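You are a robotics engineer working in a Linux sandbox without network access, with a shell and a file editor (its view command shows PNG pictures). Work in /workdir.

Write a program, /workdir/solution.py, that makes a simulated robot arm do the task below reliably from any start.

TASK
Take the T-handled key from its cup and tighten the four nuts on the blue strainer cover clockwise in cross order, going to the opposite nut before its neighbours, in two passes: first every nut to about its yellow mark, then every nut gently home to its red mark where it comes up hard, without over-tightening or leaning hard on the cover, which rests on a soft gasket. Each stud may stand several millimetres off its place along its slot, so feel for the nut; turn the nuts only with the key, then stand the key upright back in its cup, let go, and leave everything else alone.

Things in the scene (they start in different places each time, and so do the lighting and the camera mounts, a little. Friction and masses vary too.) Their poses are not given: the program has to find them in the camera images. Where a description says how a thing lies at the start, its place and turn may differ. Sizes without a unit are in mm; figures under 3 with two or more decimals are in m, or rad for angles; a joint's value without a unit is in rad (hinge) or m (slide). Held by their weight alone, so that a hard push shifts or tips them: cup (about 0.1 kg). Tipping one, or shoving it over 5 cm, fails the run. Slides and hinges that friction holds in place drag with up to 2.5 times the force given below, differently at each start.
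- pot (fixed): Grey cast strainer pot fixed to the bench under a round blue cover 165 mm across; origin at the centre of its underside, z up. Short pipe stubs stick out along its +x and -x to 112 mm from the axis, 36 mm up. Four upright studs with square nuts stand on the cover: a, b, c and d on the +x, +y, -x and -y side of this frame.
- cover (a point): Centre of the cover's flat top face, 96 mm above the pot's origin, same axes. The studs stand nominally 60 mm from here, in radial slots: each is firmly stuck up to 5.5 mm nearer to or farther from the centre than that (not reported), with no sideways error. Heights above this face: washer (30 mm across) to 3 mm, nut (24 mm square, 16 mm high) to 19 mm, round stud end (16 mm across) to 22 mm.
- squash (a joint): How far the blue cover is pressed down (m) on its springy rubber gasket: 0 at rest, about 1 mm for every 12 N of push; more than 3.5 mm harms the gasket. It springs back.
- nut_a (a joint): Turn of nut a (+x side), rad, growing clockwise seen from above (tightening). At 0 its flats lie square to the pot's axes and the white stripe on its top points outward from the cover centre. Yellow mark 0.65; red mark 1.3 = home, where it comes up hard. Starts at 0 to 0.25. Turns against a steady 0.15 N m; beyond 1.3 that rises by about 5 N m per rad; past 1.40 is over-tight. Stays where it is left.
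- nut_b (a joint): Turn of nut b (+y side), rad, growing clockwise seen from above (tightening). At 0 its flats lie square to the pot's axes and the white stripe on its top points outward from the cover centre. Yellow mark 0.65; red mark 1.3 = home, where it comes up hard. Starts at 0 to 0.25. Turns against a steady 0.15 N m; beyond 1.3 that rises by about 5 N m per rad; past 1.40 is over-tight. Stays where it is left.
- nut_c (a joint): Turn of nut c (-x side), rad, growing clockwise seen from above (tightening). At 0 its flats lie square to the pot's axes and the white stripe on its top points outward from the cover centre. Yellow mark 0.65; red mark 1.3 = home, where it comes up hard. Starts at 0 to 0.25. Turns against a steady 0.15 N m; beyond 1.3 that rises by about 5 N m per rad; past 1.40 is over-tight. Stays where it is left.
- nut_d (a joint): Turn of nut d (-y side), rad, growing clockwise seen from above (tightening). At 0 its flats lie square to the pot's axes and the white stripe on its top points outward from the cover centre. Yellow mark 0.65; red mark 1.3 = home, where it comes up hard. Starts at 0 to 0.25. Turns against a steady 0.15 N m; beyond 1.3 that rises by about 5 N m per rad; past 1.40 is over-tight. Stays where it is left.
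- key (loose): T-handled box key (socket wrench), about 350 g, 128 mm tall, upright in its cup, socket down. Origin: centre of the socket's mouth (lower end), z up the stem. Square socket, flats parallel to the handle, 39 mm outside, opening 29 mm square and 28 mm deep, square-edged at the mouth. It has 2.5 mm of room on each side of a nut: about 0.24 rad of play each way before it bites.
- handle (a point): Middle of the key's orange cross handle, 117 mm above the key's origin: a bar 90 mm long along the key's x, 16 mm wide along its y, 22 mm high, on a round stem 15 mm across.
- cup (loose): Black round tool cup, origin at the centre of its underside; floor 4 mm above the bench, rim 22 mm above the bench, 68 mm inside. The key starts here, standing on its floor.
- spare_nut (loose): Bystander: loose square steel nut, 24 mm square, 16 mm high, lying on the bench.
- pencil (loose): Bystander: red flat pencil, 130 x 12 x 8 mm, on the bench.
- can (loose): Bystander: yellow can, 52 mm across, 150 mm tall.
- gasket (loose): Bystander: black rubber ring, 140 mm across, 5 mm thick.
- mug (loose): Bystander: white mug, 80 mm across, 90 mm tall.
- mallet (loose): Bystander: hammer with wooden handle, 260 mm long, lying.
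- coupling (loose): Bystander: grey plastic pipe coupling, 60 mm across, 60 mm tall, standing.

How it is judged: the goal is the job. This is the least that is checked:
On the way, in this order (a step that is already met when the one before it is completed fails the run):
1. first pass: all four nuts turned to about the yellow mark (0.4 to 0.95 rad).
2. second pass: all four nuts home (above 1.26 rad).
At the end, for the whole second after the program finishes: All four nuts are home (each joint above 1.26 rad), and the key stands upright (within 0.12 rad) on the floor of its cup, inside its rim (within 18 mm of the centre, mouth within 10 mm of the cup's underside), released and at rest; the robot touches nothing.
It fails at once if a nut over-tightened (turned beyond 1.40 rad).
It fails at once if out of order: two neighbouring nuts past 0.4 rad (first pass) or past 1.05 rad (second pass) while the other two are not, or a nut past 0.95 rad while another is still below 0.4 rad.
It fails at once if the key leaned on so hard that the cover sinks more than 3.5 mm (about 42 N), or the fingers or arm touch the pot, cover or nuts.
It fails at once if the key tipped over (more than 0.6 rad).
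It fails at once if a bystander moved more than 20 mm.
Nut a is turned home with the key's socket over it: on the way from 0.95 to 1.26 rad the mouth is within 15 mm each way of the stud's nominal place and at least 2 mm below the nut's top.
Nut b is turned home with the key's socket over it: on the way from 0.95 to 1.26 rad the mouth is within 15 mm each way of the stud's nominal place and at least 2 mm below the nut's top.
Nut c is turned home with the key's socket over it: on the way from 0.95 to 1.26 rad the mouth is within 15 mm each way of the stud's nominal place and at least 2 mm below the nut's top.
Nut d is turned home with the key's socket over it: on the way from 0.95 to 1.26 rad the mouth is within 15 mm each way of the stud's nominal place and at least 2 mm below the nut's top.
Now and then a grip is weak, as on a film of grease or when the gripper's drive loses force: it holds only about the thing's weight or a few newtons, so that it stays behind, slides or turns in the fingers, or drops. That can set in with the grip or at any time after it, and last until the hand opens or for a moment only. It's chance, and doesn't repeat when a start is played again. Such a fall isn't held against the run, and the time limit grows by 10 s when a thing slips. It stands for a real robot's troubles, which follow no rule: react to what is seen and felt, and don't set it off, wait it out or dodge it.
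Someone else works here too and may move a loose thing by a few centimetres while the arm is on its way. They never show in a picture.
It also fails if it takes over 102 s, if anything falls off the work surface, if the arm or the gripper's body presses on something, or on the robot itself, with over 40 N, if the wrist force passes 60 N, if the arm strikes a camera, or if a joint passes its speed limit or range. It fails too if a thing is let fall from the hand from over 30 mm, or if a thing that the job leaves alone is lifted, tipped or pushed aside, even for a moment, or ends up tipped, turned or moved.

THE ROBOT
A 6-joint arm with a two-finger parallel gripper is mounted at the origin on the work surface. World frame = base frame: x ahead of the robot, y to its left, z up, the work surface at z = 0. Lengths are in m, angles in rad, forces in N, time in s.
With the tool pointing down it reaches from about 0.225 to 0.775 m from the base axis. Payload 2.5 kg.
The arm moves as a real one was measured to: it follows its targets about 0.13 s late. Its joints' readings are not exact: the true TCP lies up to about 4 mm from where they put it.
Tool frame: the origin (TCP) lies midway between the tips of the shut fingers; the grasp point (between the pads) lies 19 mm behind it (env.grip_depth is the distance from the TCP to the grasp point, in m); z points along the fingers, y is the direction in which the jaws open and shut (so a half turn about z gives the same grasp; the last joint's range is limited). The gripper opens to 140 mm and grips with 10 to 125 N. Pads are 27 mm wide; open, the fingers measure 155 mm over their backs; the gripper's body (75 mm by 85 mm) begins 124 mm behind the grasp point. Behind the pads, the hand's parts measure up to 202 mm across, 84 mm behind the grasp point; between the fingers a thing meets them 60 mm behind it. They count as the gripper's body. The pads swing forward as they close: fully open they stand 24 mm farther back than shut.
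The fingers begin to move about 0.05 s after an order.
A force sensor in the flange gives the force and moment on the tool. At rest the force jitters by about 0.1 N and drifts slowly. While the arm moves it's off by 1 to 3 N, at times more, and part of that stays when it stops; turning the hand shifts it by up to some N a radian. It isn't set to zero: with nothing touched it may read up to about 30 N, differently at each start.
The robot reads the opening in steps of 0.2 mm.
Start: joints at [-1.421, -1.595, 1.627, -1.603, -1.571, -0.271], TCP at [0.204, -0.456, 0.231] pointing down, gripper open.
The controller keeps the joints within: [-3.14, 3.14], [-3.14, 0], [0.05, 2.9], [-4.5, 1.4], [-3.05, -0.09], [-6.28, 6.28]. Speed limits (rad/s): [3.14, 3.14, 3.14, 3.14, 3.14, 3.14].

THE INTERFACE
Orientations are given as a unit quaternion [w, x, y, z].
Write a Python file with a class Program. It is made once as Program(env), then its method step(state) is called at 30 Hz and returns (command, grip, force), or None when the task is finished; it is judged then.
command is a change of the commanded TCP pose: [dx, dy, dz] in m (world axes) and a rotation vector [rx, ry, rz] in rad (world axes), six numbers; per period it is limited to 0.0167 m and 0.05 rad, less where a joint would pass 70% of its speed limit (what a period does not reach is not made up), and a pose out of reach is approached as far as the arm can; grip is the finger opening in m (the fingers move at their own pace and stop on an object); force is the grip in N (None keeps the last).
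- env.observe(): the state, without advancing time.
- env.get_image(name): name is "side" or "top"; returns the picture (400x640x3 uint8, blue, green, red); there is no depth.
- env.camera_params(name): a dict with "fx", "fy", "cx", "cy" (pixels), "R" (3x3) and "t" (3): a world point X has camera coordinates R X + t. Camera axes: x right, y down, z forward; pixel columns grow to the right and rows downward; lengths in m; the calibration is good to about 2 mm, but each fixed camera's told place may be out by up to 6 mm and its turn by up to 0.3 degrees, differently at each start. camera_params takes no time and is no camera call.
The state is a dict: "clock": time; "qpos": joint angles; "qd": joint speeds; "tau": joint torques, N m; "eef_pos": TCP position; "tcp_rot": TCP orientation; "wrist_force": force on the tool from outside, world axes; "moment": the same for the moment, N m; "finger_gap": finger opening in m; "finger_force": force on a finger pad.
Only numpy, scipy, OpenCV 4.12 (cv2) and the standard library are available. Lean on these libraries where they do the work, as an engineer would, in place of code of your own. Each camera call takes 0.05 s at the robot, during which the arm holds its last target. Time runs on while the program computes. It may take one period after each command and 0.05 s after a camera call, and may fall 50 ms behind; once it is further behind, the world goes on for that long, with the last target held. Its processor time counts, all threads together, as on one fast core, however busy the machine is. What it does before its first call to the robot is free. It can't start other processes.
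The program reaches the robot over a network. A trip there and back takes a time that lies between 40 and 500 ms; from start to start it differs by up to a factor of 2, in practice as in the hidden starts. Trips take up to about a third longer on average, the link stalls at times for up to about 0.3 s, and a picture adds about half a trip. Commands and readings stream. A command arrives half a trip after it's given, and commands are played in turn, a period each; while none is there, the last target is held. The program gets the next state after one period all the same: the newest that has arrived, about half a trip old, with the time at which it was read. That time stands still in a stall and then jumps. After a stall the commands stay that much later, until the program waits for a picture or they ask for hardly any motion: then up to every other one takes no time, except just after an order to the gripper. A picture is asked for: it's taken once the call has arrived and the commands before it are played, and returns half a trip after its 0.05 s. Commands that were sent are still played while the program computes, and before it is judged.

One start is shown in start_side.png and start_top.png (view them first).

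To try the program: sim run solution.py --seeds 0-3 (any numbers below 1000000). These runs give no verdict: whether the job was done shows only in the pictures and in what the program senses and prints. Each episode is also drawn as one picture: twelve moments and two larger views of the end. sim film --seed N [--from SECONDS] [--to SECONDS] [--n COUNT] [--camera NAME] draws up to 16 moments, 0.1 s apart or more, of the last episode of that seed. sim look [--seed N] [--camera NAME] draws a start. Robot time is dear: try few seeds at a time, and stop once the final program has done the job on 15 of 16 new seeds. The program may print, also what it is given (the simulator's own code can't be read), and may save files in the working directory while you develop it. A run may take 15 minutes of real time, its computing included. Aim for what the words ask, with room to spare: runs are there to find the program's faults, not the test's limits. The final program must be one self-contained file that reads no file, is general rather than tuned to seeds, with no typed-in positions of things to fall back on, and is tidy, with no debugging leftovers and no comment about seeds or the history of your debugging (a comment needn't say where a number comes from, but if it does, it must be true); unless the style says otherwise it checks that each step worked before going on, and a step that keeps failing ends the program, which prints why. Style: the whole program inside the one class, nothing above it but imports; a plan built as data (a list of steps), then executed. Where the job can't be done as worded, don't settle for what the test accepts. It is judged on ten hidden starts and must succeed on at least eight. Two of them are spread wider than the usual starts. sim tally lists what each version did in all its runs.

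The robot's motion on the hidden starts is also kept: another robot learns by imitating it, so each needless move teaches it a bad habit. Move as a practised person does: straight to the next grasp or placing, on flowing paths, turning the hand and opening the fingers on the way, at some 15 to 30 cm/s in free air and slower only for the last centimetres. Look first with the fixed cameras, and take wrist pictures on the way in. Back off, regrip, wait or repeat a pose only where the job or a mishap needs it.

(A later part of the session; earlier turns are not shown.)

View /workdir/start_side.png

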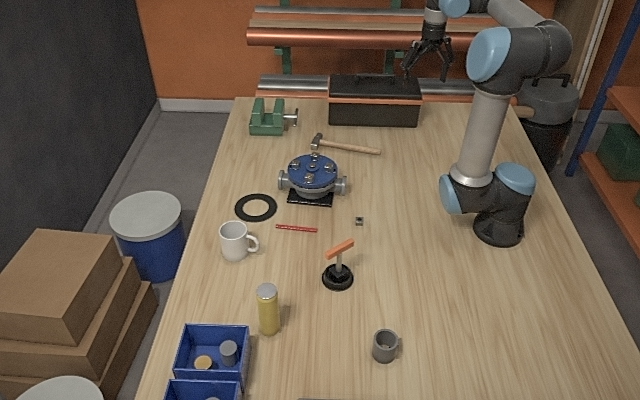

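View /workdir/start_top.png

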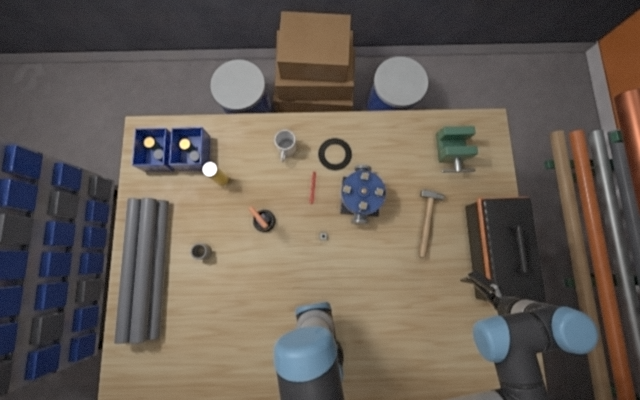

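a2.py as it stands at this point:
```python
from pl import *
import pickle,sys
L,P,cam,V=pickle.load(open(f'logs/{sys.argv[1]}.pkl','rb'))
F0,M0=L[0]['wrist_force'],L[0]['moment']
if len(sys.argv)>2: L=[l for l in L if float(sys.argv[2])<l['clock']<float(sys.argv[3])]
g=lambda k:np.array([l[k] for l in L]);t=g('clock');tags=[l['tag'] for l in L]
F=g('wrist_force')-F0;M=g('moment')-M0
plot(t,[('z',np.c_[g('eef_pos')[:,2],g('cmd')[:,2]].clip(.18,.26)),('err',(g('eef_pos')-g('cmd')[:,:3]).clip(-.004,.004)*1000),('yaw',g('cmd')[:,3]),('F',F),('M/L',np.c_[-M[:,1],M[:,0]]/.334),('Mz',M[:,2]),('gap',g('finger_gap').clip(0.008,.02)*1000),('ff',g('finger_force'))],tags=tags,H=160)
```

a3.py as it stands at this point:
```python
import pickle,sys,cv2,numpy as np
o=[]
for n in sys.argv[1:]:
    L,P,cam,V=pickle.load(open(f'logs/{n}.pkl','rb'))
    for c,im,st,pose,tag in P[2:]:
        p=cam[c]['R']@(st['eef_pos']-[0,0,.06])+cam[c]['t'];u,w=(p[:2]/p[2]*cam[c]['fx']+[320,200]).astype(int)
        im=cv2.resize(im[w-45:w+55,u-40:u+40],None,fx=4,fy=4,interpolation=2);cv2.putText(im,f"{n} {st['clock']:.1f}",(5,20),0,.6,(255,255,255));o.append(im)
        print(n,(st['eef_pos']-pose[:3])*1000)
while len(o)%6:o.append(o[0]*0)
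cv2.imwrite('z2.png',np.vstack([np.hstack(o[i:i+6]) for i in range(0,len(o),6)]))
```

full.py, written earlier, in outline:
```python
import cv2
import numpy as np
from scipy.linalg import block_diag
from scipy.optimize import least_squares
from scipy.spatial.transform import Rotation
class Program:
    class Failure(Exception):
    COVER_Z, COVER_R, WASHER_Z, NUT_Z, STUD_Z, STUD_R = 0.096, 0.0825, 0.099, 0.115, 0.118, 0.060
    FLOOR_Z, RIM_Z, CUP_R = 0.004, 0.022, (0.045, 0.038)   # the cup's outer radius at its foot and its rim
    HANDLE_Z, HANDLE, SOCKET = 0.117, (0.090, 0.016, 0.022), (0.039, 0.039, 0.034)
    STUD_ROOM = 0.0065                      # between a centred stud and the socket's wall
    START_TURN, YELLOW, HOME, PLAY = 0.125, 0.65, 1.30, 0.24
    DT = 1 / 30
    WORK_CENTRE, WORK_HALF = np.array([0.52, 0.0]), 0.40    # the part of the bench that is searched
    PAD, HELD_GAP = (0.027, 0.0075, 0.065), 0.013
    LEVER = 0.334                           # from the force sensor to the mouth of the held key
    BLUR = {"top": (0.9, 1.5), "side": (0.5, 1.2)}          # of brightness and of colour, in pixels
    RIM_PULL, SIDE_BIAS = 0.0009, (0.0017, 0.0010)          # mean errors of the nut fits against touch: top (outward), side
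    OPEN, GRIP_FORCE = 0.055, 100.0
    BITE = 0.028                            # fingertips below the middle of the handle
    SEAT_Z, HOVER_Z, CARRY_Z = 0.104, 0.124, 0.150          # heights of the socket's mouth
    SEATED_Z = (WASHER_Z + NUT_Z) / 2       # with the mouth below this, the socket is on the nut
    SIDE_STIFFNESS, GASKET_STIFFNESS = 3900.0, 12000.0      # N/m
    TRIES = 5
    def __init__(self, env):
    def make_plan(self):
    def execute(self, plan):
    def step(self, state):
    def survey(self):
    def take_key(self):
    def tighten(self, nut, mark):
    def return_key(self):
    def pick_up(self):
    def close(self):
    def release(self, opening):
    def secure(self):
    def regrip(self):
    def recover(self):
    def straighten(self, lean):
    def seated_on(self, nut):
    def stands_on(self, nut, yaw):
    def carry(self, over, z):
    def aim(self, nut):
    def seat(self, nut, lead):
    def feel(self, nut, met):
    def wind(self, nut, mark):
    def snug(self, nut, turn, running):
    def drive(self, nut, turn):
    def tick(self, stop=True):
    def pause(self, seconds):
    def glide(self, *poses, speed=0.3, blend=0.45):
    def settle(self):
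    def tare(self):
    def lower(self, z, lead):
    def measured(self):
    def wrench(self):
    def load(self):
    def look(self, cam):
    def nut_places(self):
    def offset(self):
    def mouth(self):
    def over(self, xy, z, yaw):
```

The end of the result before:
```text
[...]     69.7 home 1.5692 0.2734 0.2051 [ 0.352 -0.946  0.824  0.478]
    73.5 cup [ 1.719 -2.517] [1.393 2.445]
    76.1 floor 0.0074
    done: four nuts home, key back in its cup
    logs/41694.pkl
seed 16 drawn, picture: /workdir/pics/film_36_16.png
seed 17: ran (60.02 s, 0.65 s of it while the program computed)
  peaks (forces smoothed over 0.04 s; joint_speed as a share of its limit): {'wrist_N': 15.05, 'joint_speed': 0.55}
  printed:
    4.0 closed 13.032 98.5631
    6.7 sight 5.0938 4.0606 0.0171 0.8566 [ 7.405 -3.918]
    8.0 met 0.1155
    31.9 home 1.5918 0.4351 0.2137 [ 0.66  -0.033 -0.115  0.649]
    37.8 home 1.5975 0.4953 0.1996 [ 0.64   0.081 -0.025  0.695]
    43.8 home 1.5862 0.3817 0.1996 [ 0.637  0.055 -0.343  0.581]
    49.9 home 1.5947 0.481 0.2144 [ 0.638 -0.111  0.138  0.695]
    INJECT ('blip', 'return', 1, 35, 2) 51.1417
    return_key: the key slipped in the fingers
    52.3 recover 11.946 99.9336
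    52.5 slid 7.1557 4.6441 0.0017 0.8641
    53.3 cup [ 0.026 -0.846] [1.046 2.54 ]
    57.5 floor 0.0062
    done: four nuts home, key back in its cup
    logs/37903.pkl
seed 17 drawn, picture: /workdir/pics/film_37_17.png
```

```bash
cd /workdir; python3 a2.py 41694 16 45; cp z.png z2.png; python3 a2.py 25776 4 38
```

View /workdir/z.png

View /workdir/z2.png

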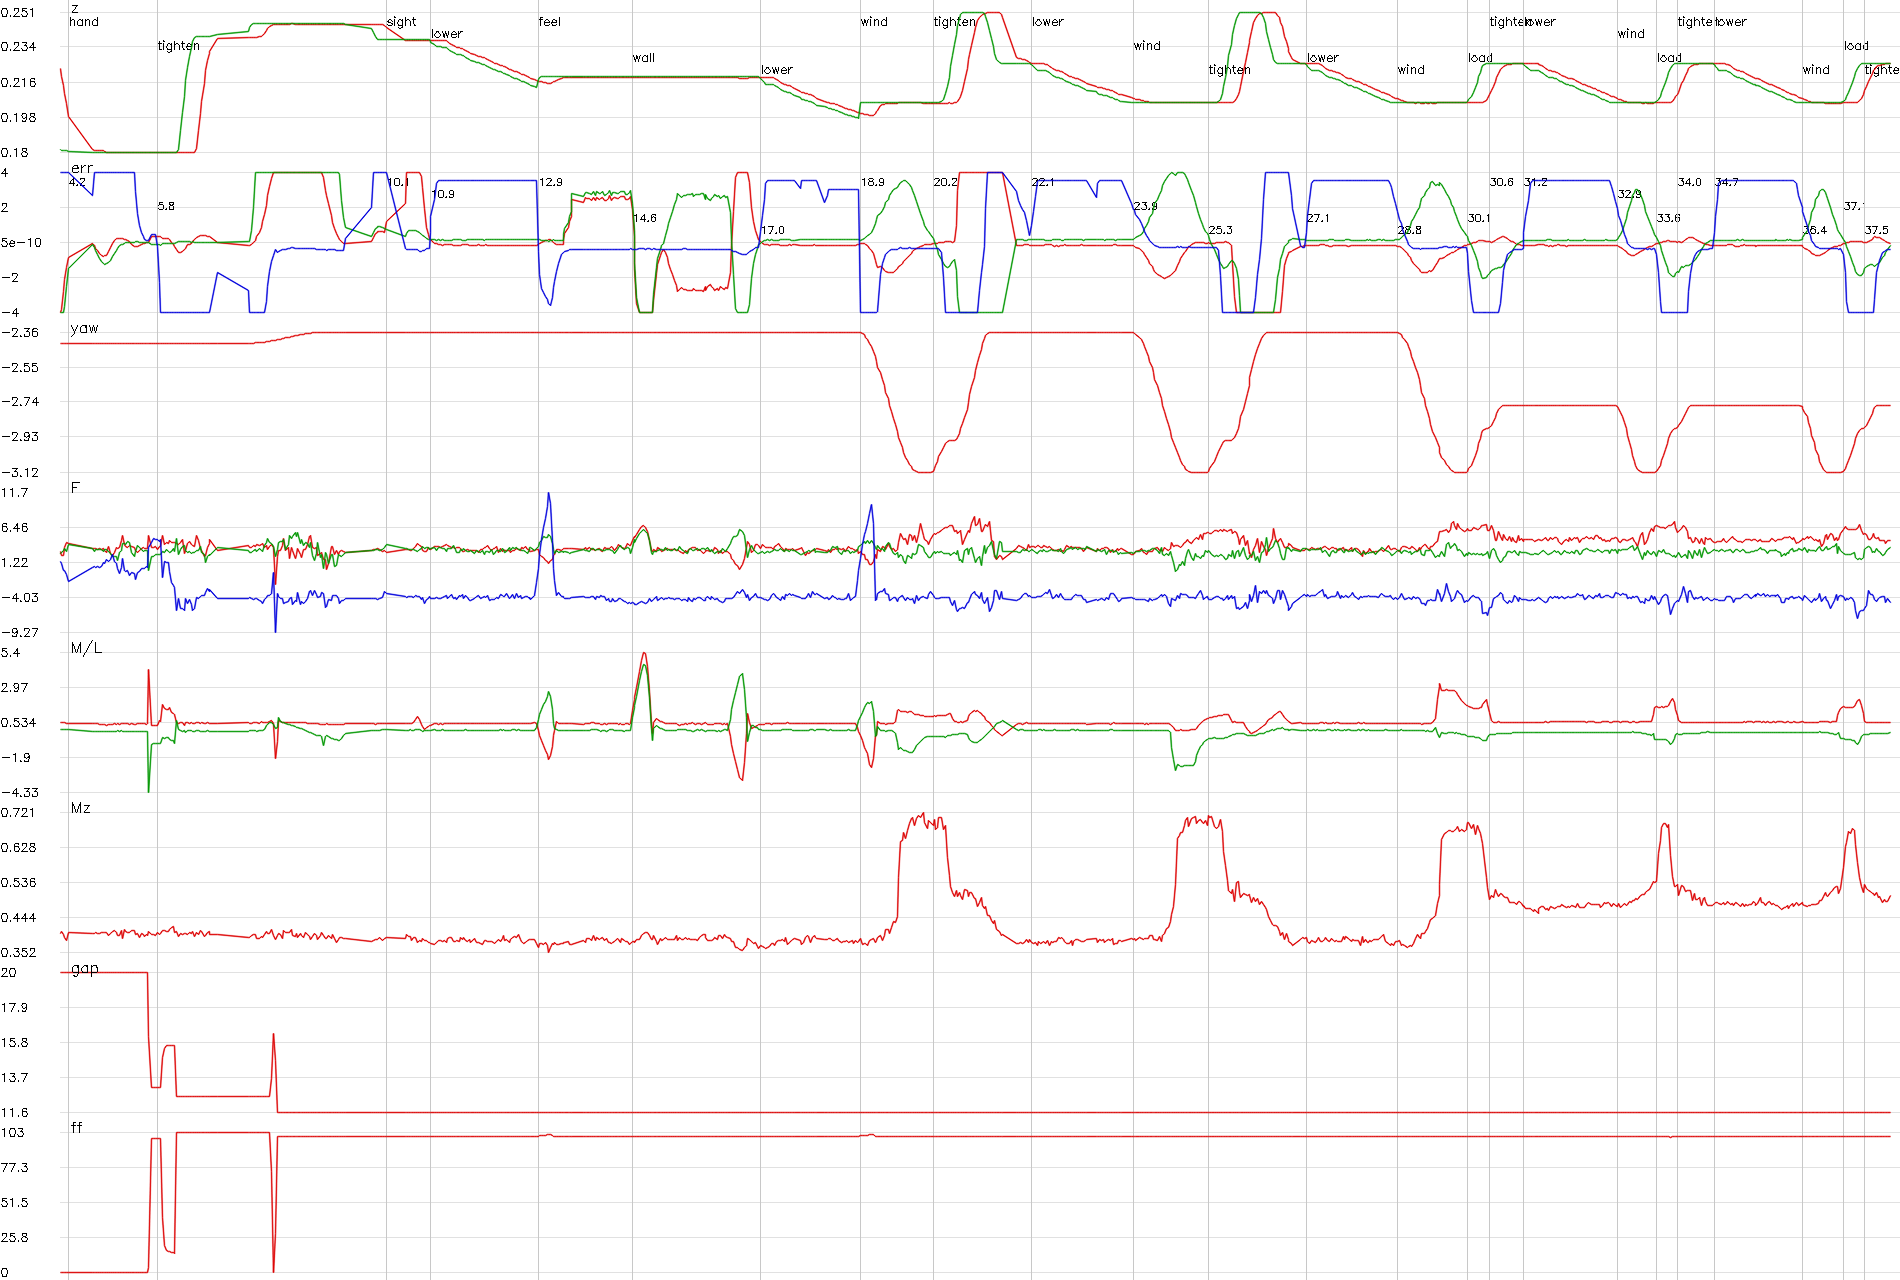

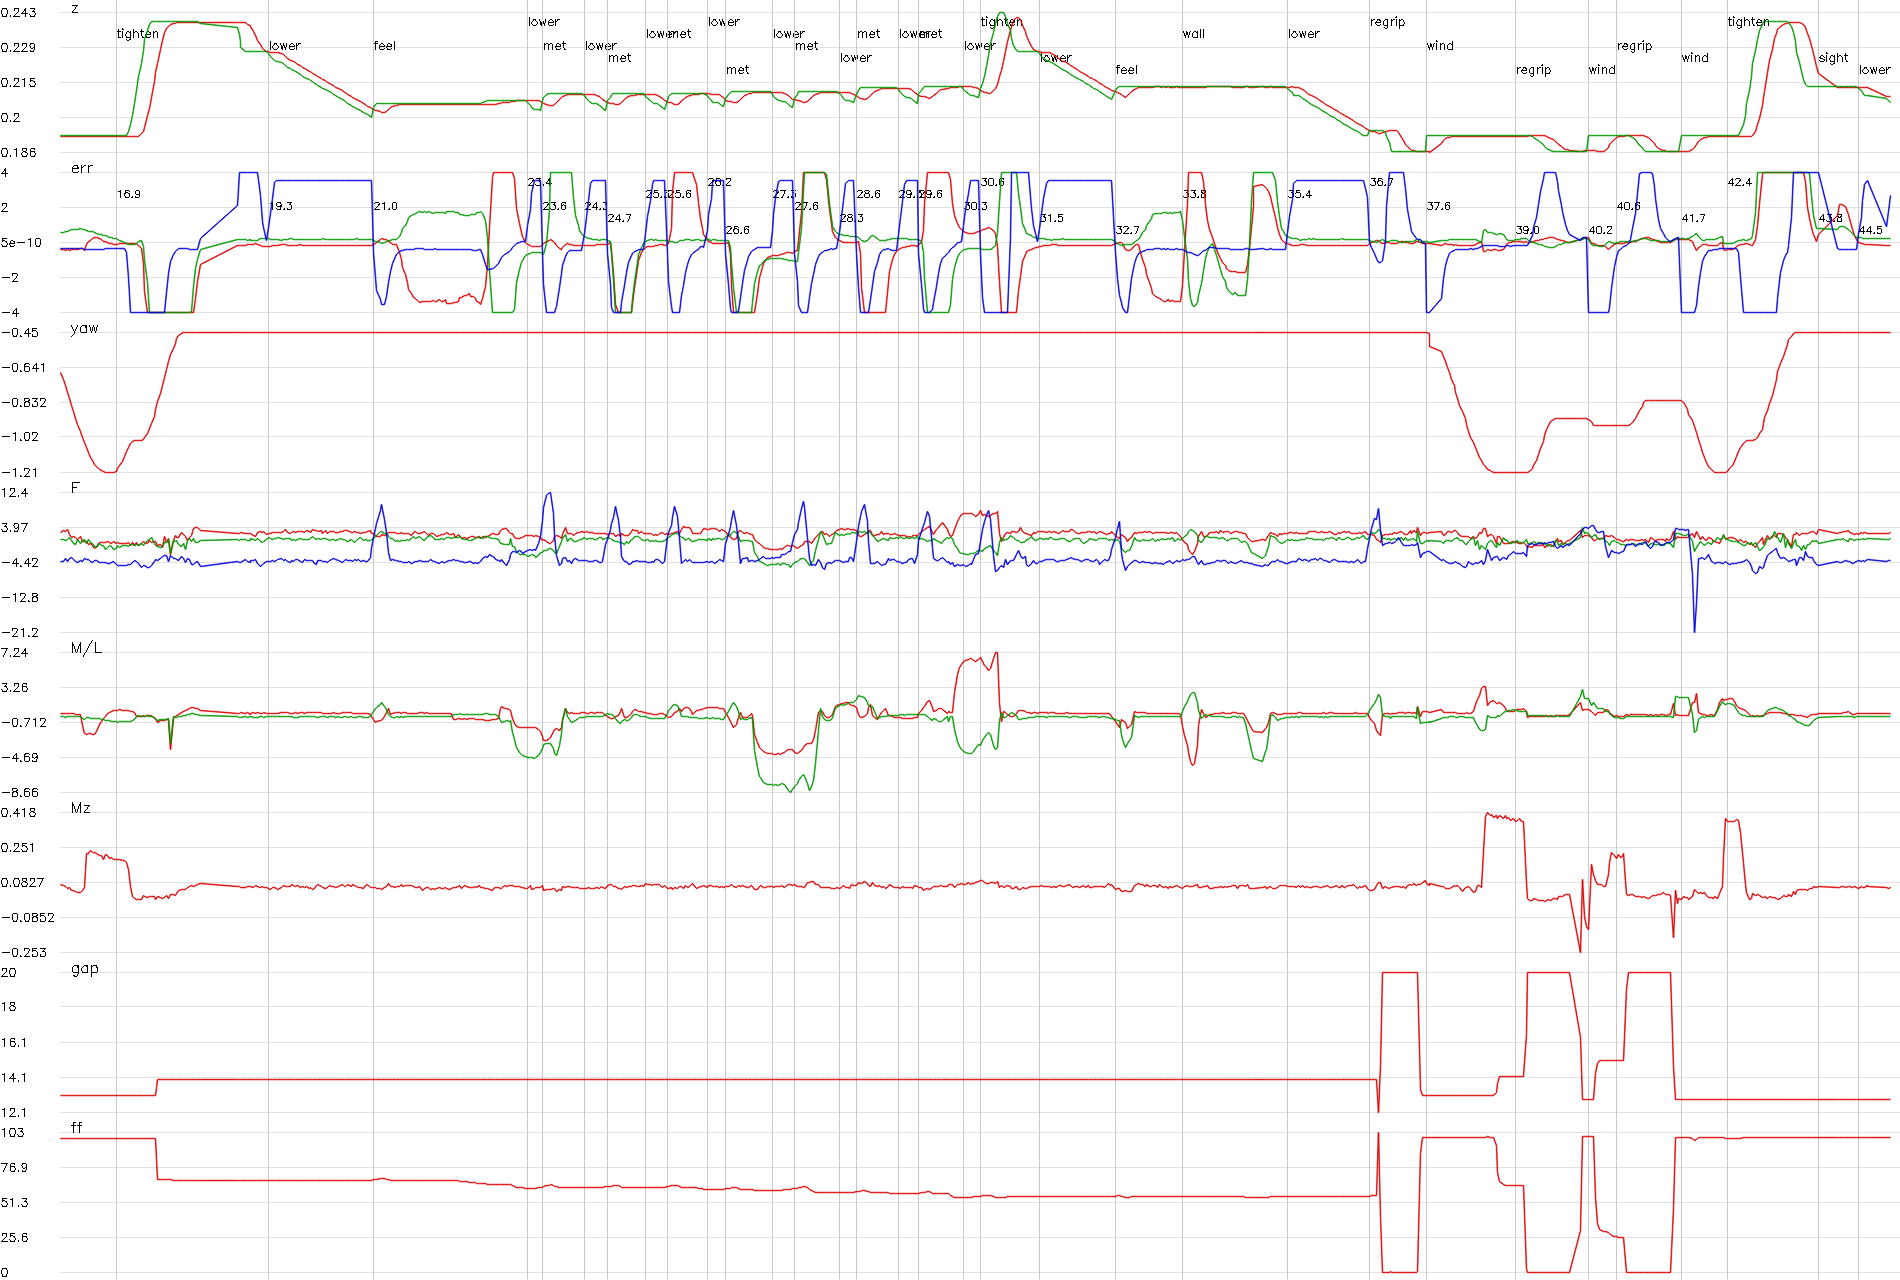

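```bash
cd /workdir; cat > d1.py <<'E'
import pickle,glob,numpy as np
from scipy.spatial.transform import Rotation
np.set_printoptions(precision=3,suppress=True,linewidth=220)
for f in sorted(glob.glob('logs/*.pkl')):
    L,P,c,V=pickle.load(open(f,'rb'))
    if len(L)<600: continue
    g=lambda k:np.array([l[k] for l in L]);q=g('qpos');M=g('moment')[:,2];z=g('eef_pos')[:,2]
    x=Rotation.from_quat(g('tcp_rot'),scalar_first=True).apply([1,0,0]);y=np.unwrap(np.arctan2(x[:,1],x[:,0]))
    free=(z>.22)|(g('finger_gap')>.04);o=[]
    for A in([y],[q[:,5]],[y,q[:,0]],[np.sin(y),np.cos(y)],[y,*g('eef_pos').T]):
        A=np.c_[np.ones(len(y)),np.array(A).T][free];k=np.linalg.lstsq(A,M[free],rcond=None)[0];o+=[k[1:],round(float(np.std(A@k-M[free])),3)]
    print(f[5:10],*o)
E
python3 d1.py; python3 a3.py 25776 18267 37903 >/dev/null
```

View /workdir/z2.png

```text
12656 [0.018] 0.007 [-0.007] 0.01 [0.021 0.007] 0.007 [ 0.049 -0.022] 0.005 [ 0.023 -0.006  0.019 -0.005] 0.007
18267 [-0.158] 0.022 [0.076] 0.066 [-0.155 -0.029] 0.018 [-0.283 -0.035] 0.009 [-0.155 -0.035 -0.049  0.029] 0.018
18355 [0.038] 0.012 [-0.015] 0.019 [0.036 0.005] 0.012 [ 0.13  -0.066] 0.007 [ 0.04   0.036 -0.006 -0.068] 0.011
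25776 [-0.286] 0.017 [0.178] 0.031 [-0.261  0.051] 0.013 [ 0.059 -0.331] 0.007 [-0.241  0.242  0.019  0.077] 0.011
28830 [-0.029] 0.005 [0.018] 0.012 [-0.029 -0.   ] 0.005 [-0.019 -0.026] 0.005 [-0.029 -0.004  0.002 -0.03 ] 0.005
32293 [-0.051] 0.014 [0.027] 0.027 [-0.051 -0.012] 0.013 [-0.007 -0.112] 0.005 [-0.053  0.09  -0.052 -0.064] 0.011
32829 [-0.161] 0.01 [0.058] 0.054 [-0.16  -0.004] 0.01 [-0.053 -0.168] 0.009 [-0.16   0.004 -0.01   0.009] 0.01
33710 [0.022] 0.013 [-0.008] 0.018 [0.019 0.023] 0.01 [ 0.071 -0.054] 0.005 [ 0.018 -0.02   0.06   0.002] 0.009
37903 [0.112] 0.055 [-0.095] 0.032 [ 0.076 -0.141] 0.027 [0.025 0.283] 0.009 [ 0.066 -0.387 -0.235  0.125] 0.022
41694 [0.059] 0.016 [-0.029] 0.032 [0.055 0.028] 0.011 [ 0.127 -0.014] 0.007 [ 0.055 -0.012  0.068  0.066] 0.011
46921 [0.069] 0.028 [-0.027] 0.038 [0.068 0.016] 0.027 [ 0.319 -0.085] 0.008 [ 0.069  0.176 -0.054 -0.067] 0.024
54369 [-0.078] 0.008 [0.047] 0.024 [-0.078 -0.001] 0.008 [-0.033 -0.101] 0.007 [-0.078  0.036 -0.037 -0.063] 0.008
56096 [0.337] 0.019 [-0.322] 0.13 [0.331 0.03 ] 0.016 [0.372 0.144] 0.01 [ 0.329 -0.057  0.123  0.111] 0.015
69004 [-0.011] 0.004 [0.011] 0.005 [-0.012  0.003] 0.004 [-0.012 -0.005] 0.004 [-0.012  0.002  0.005 -0.002] 0.004
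70213 [-0.008] 0.007 [0.001] 0.009 [-0.005 -0.006] 0.007 [-0.01  -0.037] 0.005 [-0.002 -0.069  0.005 -0.02 ] 0.006
71290 [-0.014] 0.011 [0.013] 0.011 [-0.016  0.008] 0.01 [-0.072  0.094] 0.006 [-0.013 -0.024  0.037  0.033] 0.01
73745 [0.025] 0.006 [-0.03] 0.01 [ 0.029 -0.008] 0.006 [ 0.029 -0.017] 0.005 [ 0.03  -0.036 -0.007  0.004] 0.005
80672 [0.064] 0.005 [-0.025] 0.024 [ 0.064 -0.   ] 0.005 [0.032 0.06 ] 0.005 [ 0.064 -0.011  0.004 -0.01 ] 0.005
```

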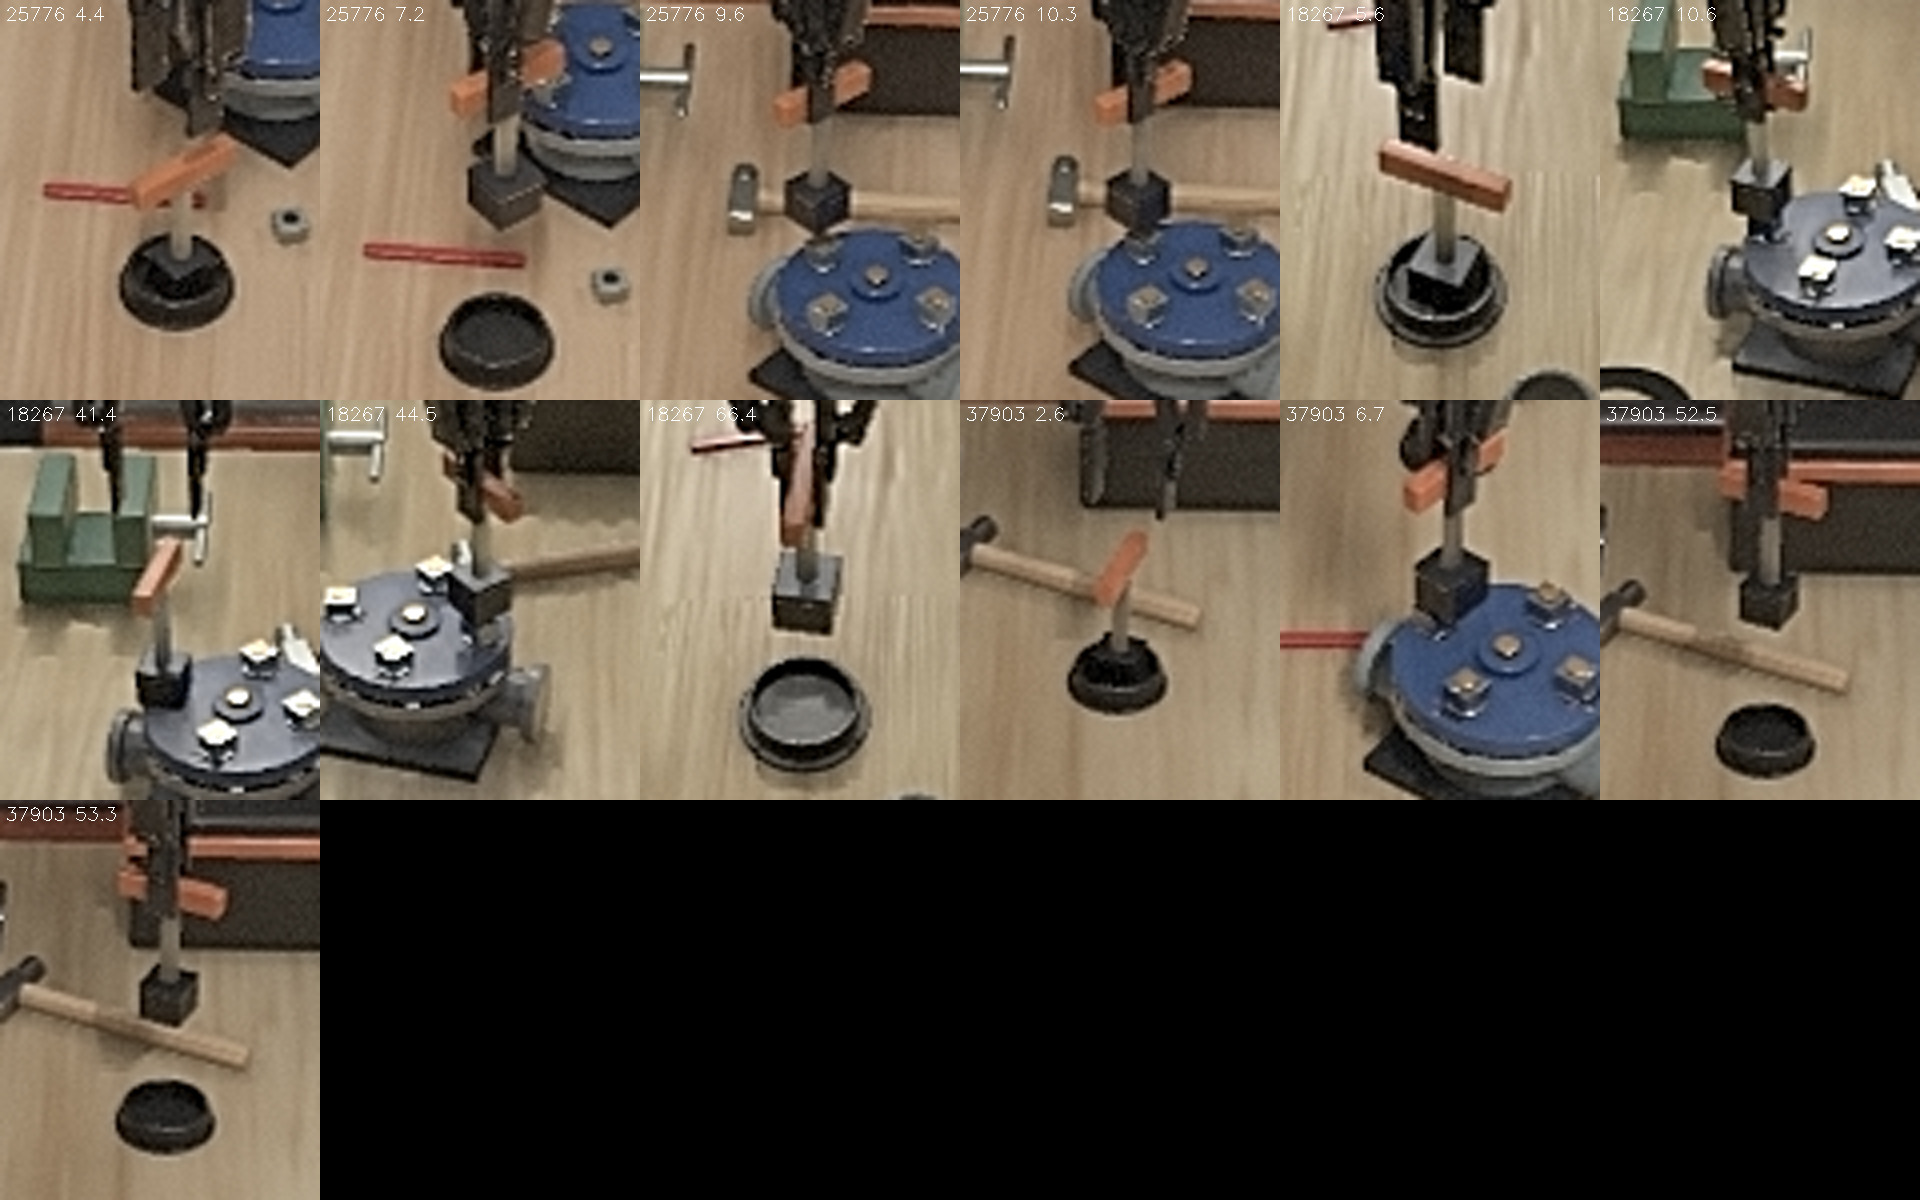

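```bash
cd /workdir; cp -n logs/*.pkl gt/; cat > g7.py <<'E'
from full import *
import pickle,glob
np.set_printoptions(precision=1,suppress=True,linewidth=220)
v=Program.__new__(Program);o=[]
for f in sorted(glob.glob('gt/*.pkl')):
    L,P,v.cams,V=pickle.load(open(f,'rb'));top,side=P[0][1],P[1][1];v.backdrop=side
    if len(P)<4: continue
    k=v.find_key(top,side);a=v.find_handle('top',top,k,.012,.121);ps=P[2][3]
    sh,q=v.hand_shift(P[2][1],ps[:3],ps[3],.055);b=v.find_handle('side',P[2][1],k,.072,.121)
    v.pose=P[3][3];v.drop=.089;v.belief=np.zeros(10);v.shift=sh
    seen,off,_,q2=v.key_in_hand(P[3][1],[0.]);m=v.at_height(seen,v.pose[2]-v.drop);ks=m-v.pose[:2]-off*v.along(v.pose[3])
    gp=[l['cmd'] for l in L if l['finger_force']>50][0];u=v.along(gp[3]);true=gp[:2]+off*u
    print(f[3:8],'shift',sh*1000,'q %.2f'%q,'keybased',ks*1000,'u',u,'err along: side %.1f top %.1f'%((b[0]-sh-true)@u*1000,(a[0]-true)@u*1000),'side-top',(b[0]-sh-a[0])*1000)
    uu,w=v.project('side',ps[:3]-[0,0,.02]).astype(int);c=cv2.resize(P[2][1][w-28:w+32,uu-27:uu+27],None,fx=5,fy=5,interpolation=2)
    for s in [x[1] for x in v.fingers(ps[:3]+[*sh,0],ps[3],.055)]+[v.box(np.r_[b[0],.121],b[1],v.HANDLE)]: cv2.polylines(c,[cv2.convexHull(((v.project('side',s)-[uu-27,w-28]+.5)*5).astype(np.int32))],True,(0,255,0))
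    cv2.putText(c,f[3:8],(5,20),0,.6,(255,255,255));o.append(c)
while len(o)%7:o.append(o[0]*0)
cv2.imwrite('z.png',np.vstack([np.hstack(o[i:i+7]) for i in range(0,len(o),7)]))
E
python3 g7.py
```

View /workdir/z.png

```text
12656 shift [-2.1  0.6] q 0.83 keybased [1.5 3.4] u [-0. -1.] err along: side 1.3 top -10.6 side-top [  4.7 -12.1]
18267 shift [1.1 1.7] q 0.78 keybased [3.2 0.2] u [ 0.9 -0.4] err along: side -5.0 top -6.2 side-top [ 0.2 -2.7]
18355 shift [-2.3  5.5] q 0.76 keybased [-3.8  5.2] u [ 0.2 -1. ] err along: side -3.1 top -5.6 side-top [-3.6 -3.3]
25776 shift [-4.6 -1.3] q 0.74 keybased [-3.3  6.1] u [-0.7 -0.7] err along: side -10.8 top -9.4 side-top [0.6 1.4]
28830 shift [11.4 14. ] q 0.81 keybased [ 9.3 11.3] u [1.  0.1] err along: side 1.9 top 9.7 side-top [-7.7 -1.9]
32293 shift [ -3.6 -15.2] q 0.85 keybased [-2.9 -5.5] u [0.9 0.4] err along: side 5.5 top 3.9 side-top [-1.3  6.4]
32829 shift [-1.5  1.4] q 0.93 keybased [-1.7  3.1] u [ 0.6 -0.8] err along: side 1.2 top 1.6 side-top [2.4 2.1]
33710 shift [ 0.  -0.1] q 0.80 keybased [3.6 4.1] u [0.9 0.4] err along: side 3.2 top -1.1 side-top [4.7 0. ]
37903 shift [ 1.5 -9.9] q 0.56 keybased [ 0.8 -3.8] u [-0.3 -0.9] err along: side -4.3 top -6.9 side-top [ 5.8 -4.9]
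41694 shift [ 5.7 -8.8] q 0.83 keybased [  9.4 -11.4] u [ 1. -0.] err along: side 1.8 top -0.7 side-top [2.7 6.8]
Traceback (most recent call last):
  File "/workdir/g7.py", line 12, in <module>
    gp=[l['cmd'] for l in L if l['finger_force']>50][0];u=v.along(gp[3]);true=gp[:2]+off*u
       ~~~~~~~~~~~~~~~~~~~~~~~~~~~~~~~~~~~~~~~~~~~~~^^^
IndexError: list index out of range
```

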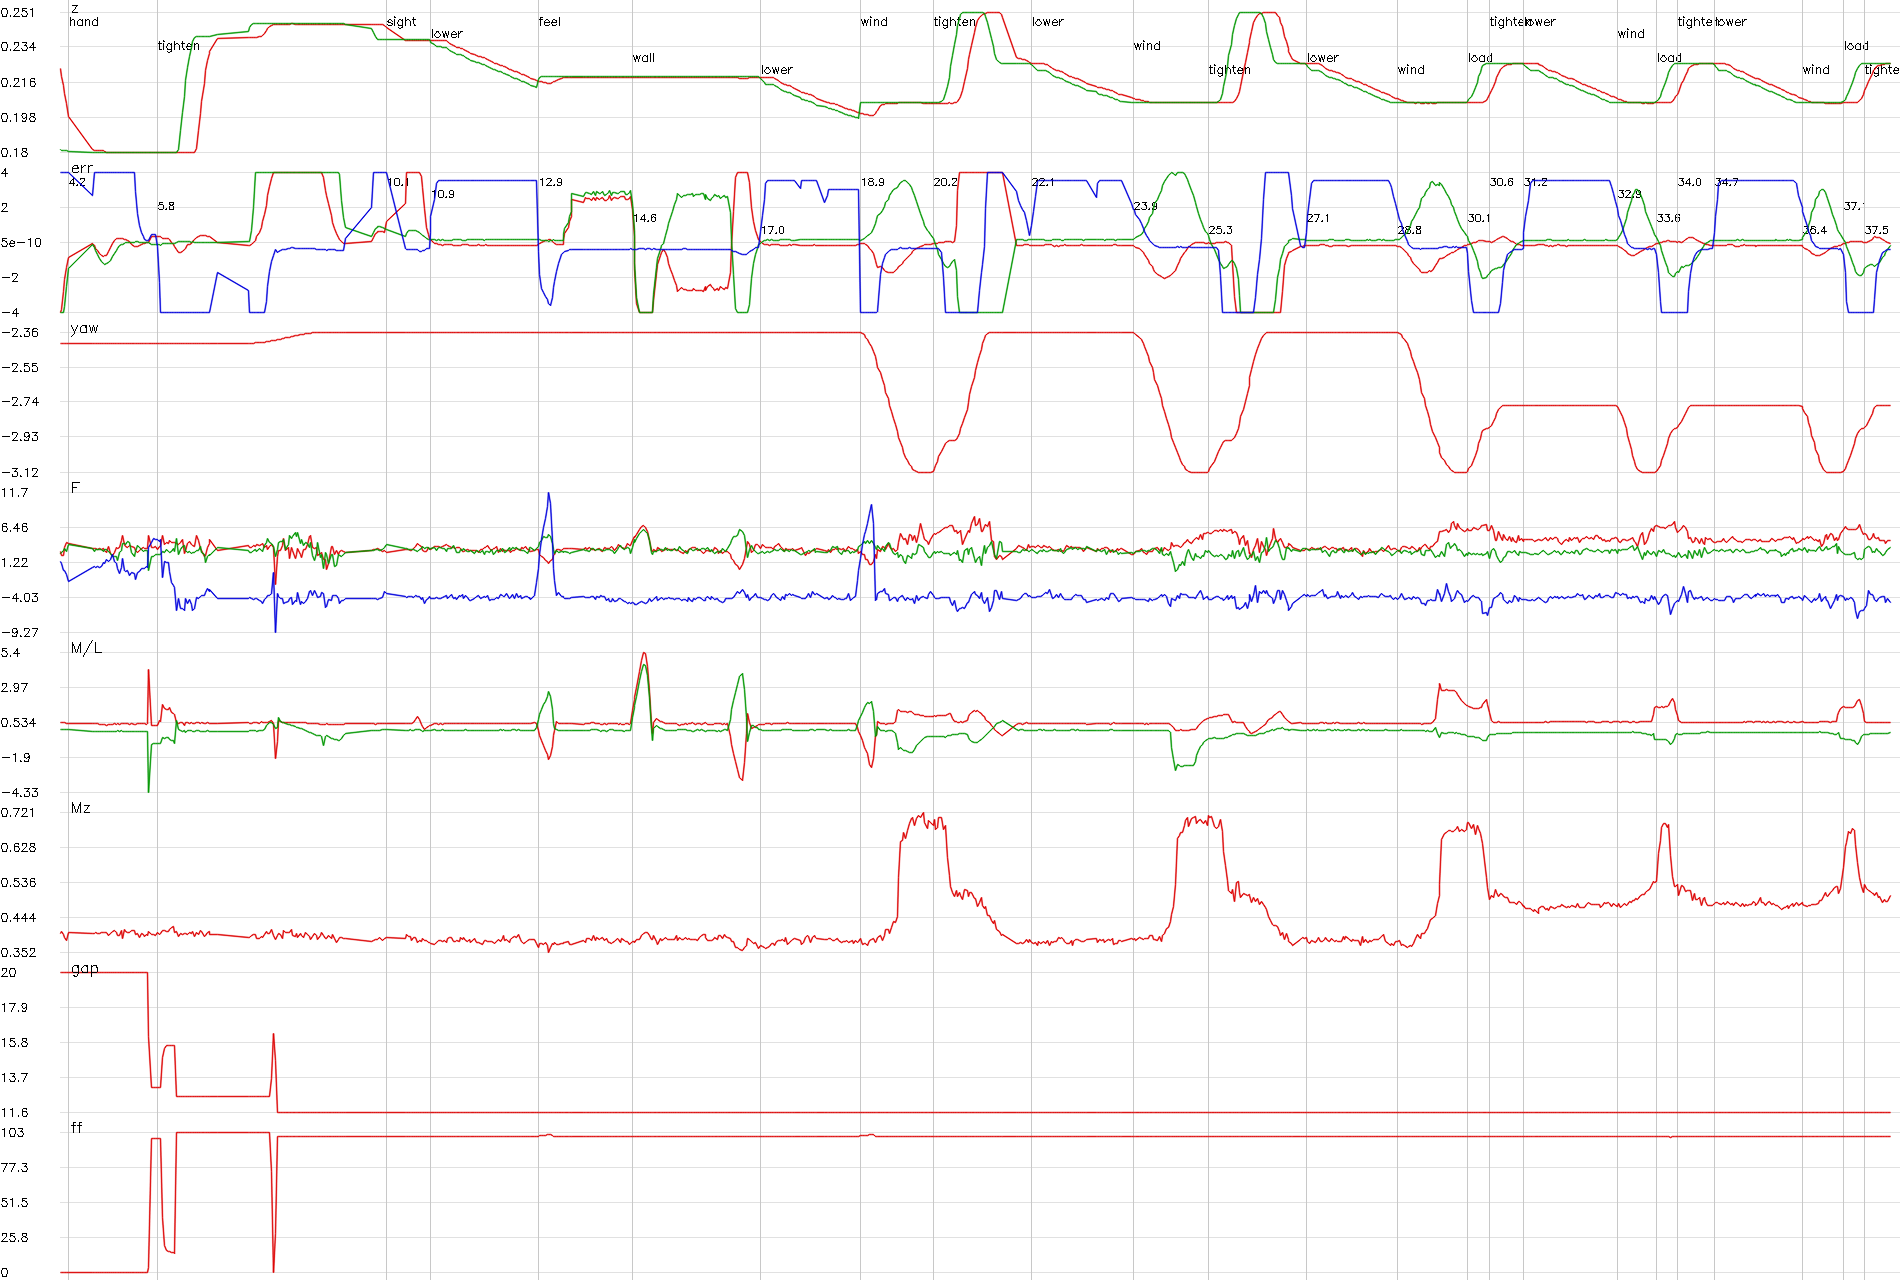

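```bash
cd /workdir; sed -i 's/if len(P)<4: continue/if len(L)<300: continue/' g7.py; python3 g7.py | tail -7
```

View /workdir/z.png

```text
54369 shift [ 4.  -1.1] q 0.87 keybased [5.6 0.9] u [ 0.6 -0.8] err along: side 0.7 top -7.3 side-top [ 1.3 -9.1]
56096 shift [2.  2.9] q 0.77 keybased [3.  5.8] u [0.8 0.6] err along: side 4.2 top 2.4 side-top [0.8 1.8]
69004 shift [ 1.8 -2. ] q 0.92 keybased [ 0.3 -4.1] u [0.8 0.6] err along: side 0.3 top 2.1 side-top [-2.5  0.1]
70213 shift [3.4 5. ] q 0.83 keybased [0.3 6.5] u [0.8 0.7] err along: side 0.4 top 0.8 side-top [ 1.2 -1.9]
71290 shift [ 3.7 17.2] q 0.72 keybased [ 3.  21.9] u [ 0.8 -0.5] err along: side 2.5 top 4.7 side-top [-6.9 -7. ]
73745 shift [1.1 6.5] q 0.87 keybased [-1.8  9. ] u [0.9 0.5] err along: side 0.8 top 7.3 side-top [-8.1  1.4]
80672 shift [ 8.8 -6.4] q 0.83 keybased [ 7.2 -3. ] u [ 0.4 -0.9] err along: side 4.8 top 1.0 side-top [ 3.6 -2.6]
```

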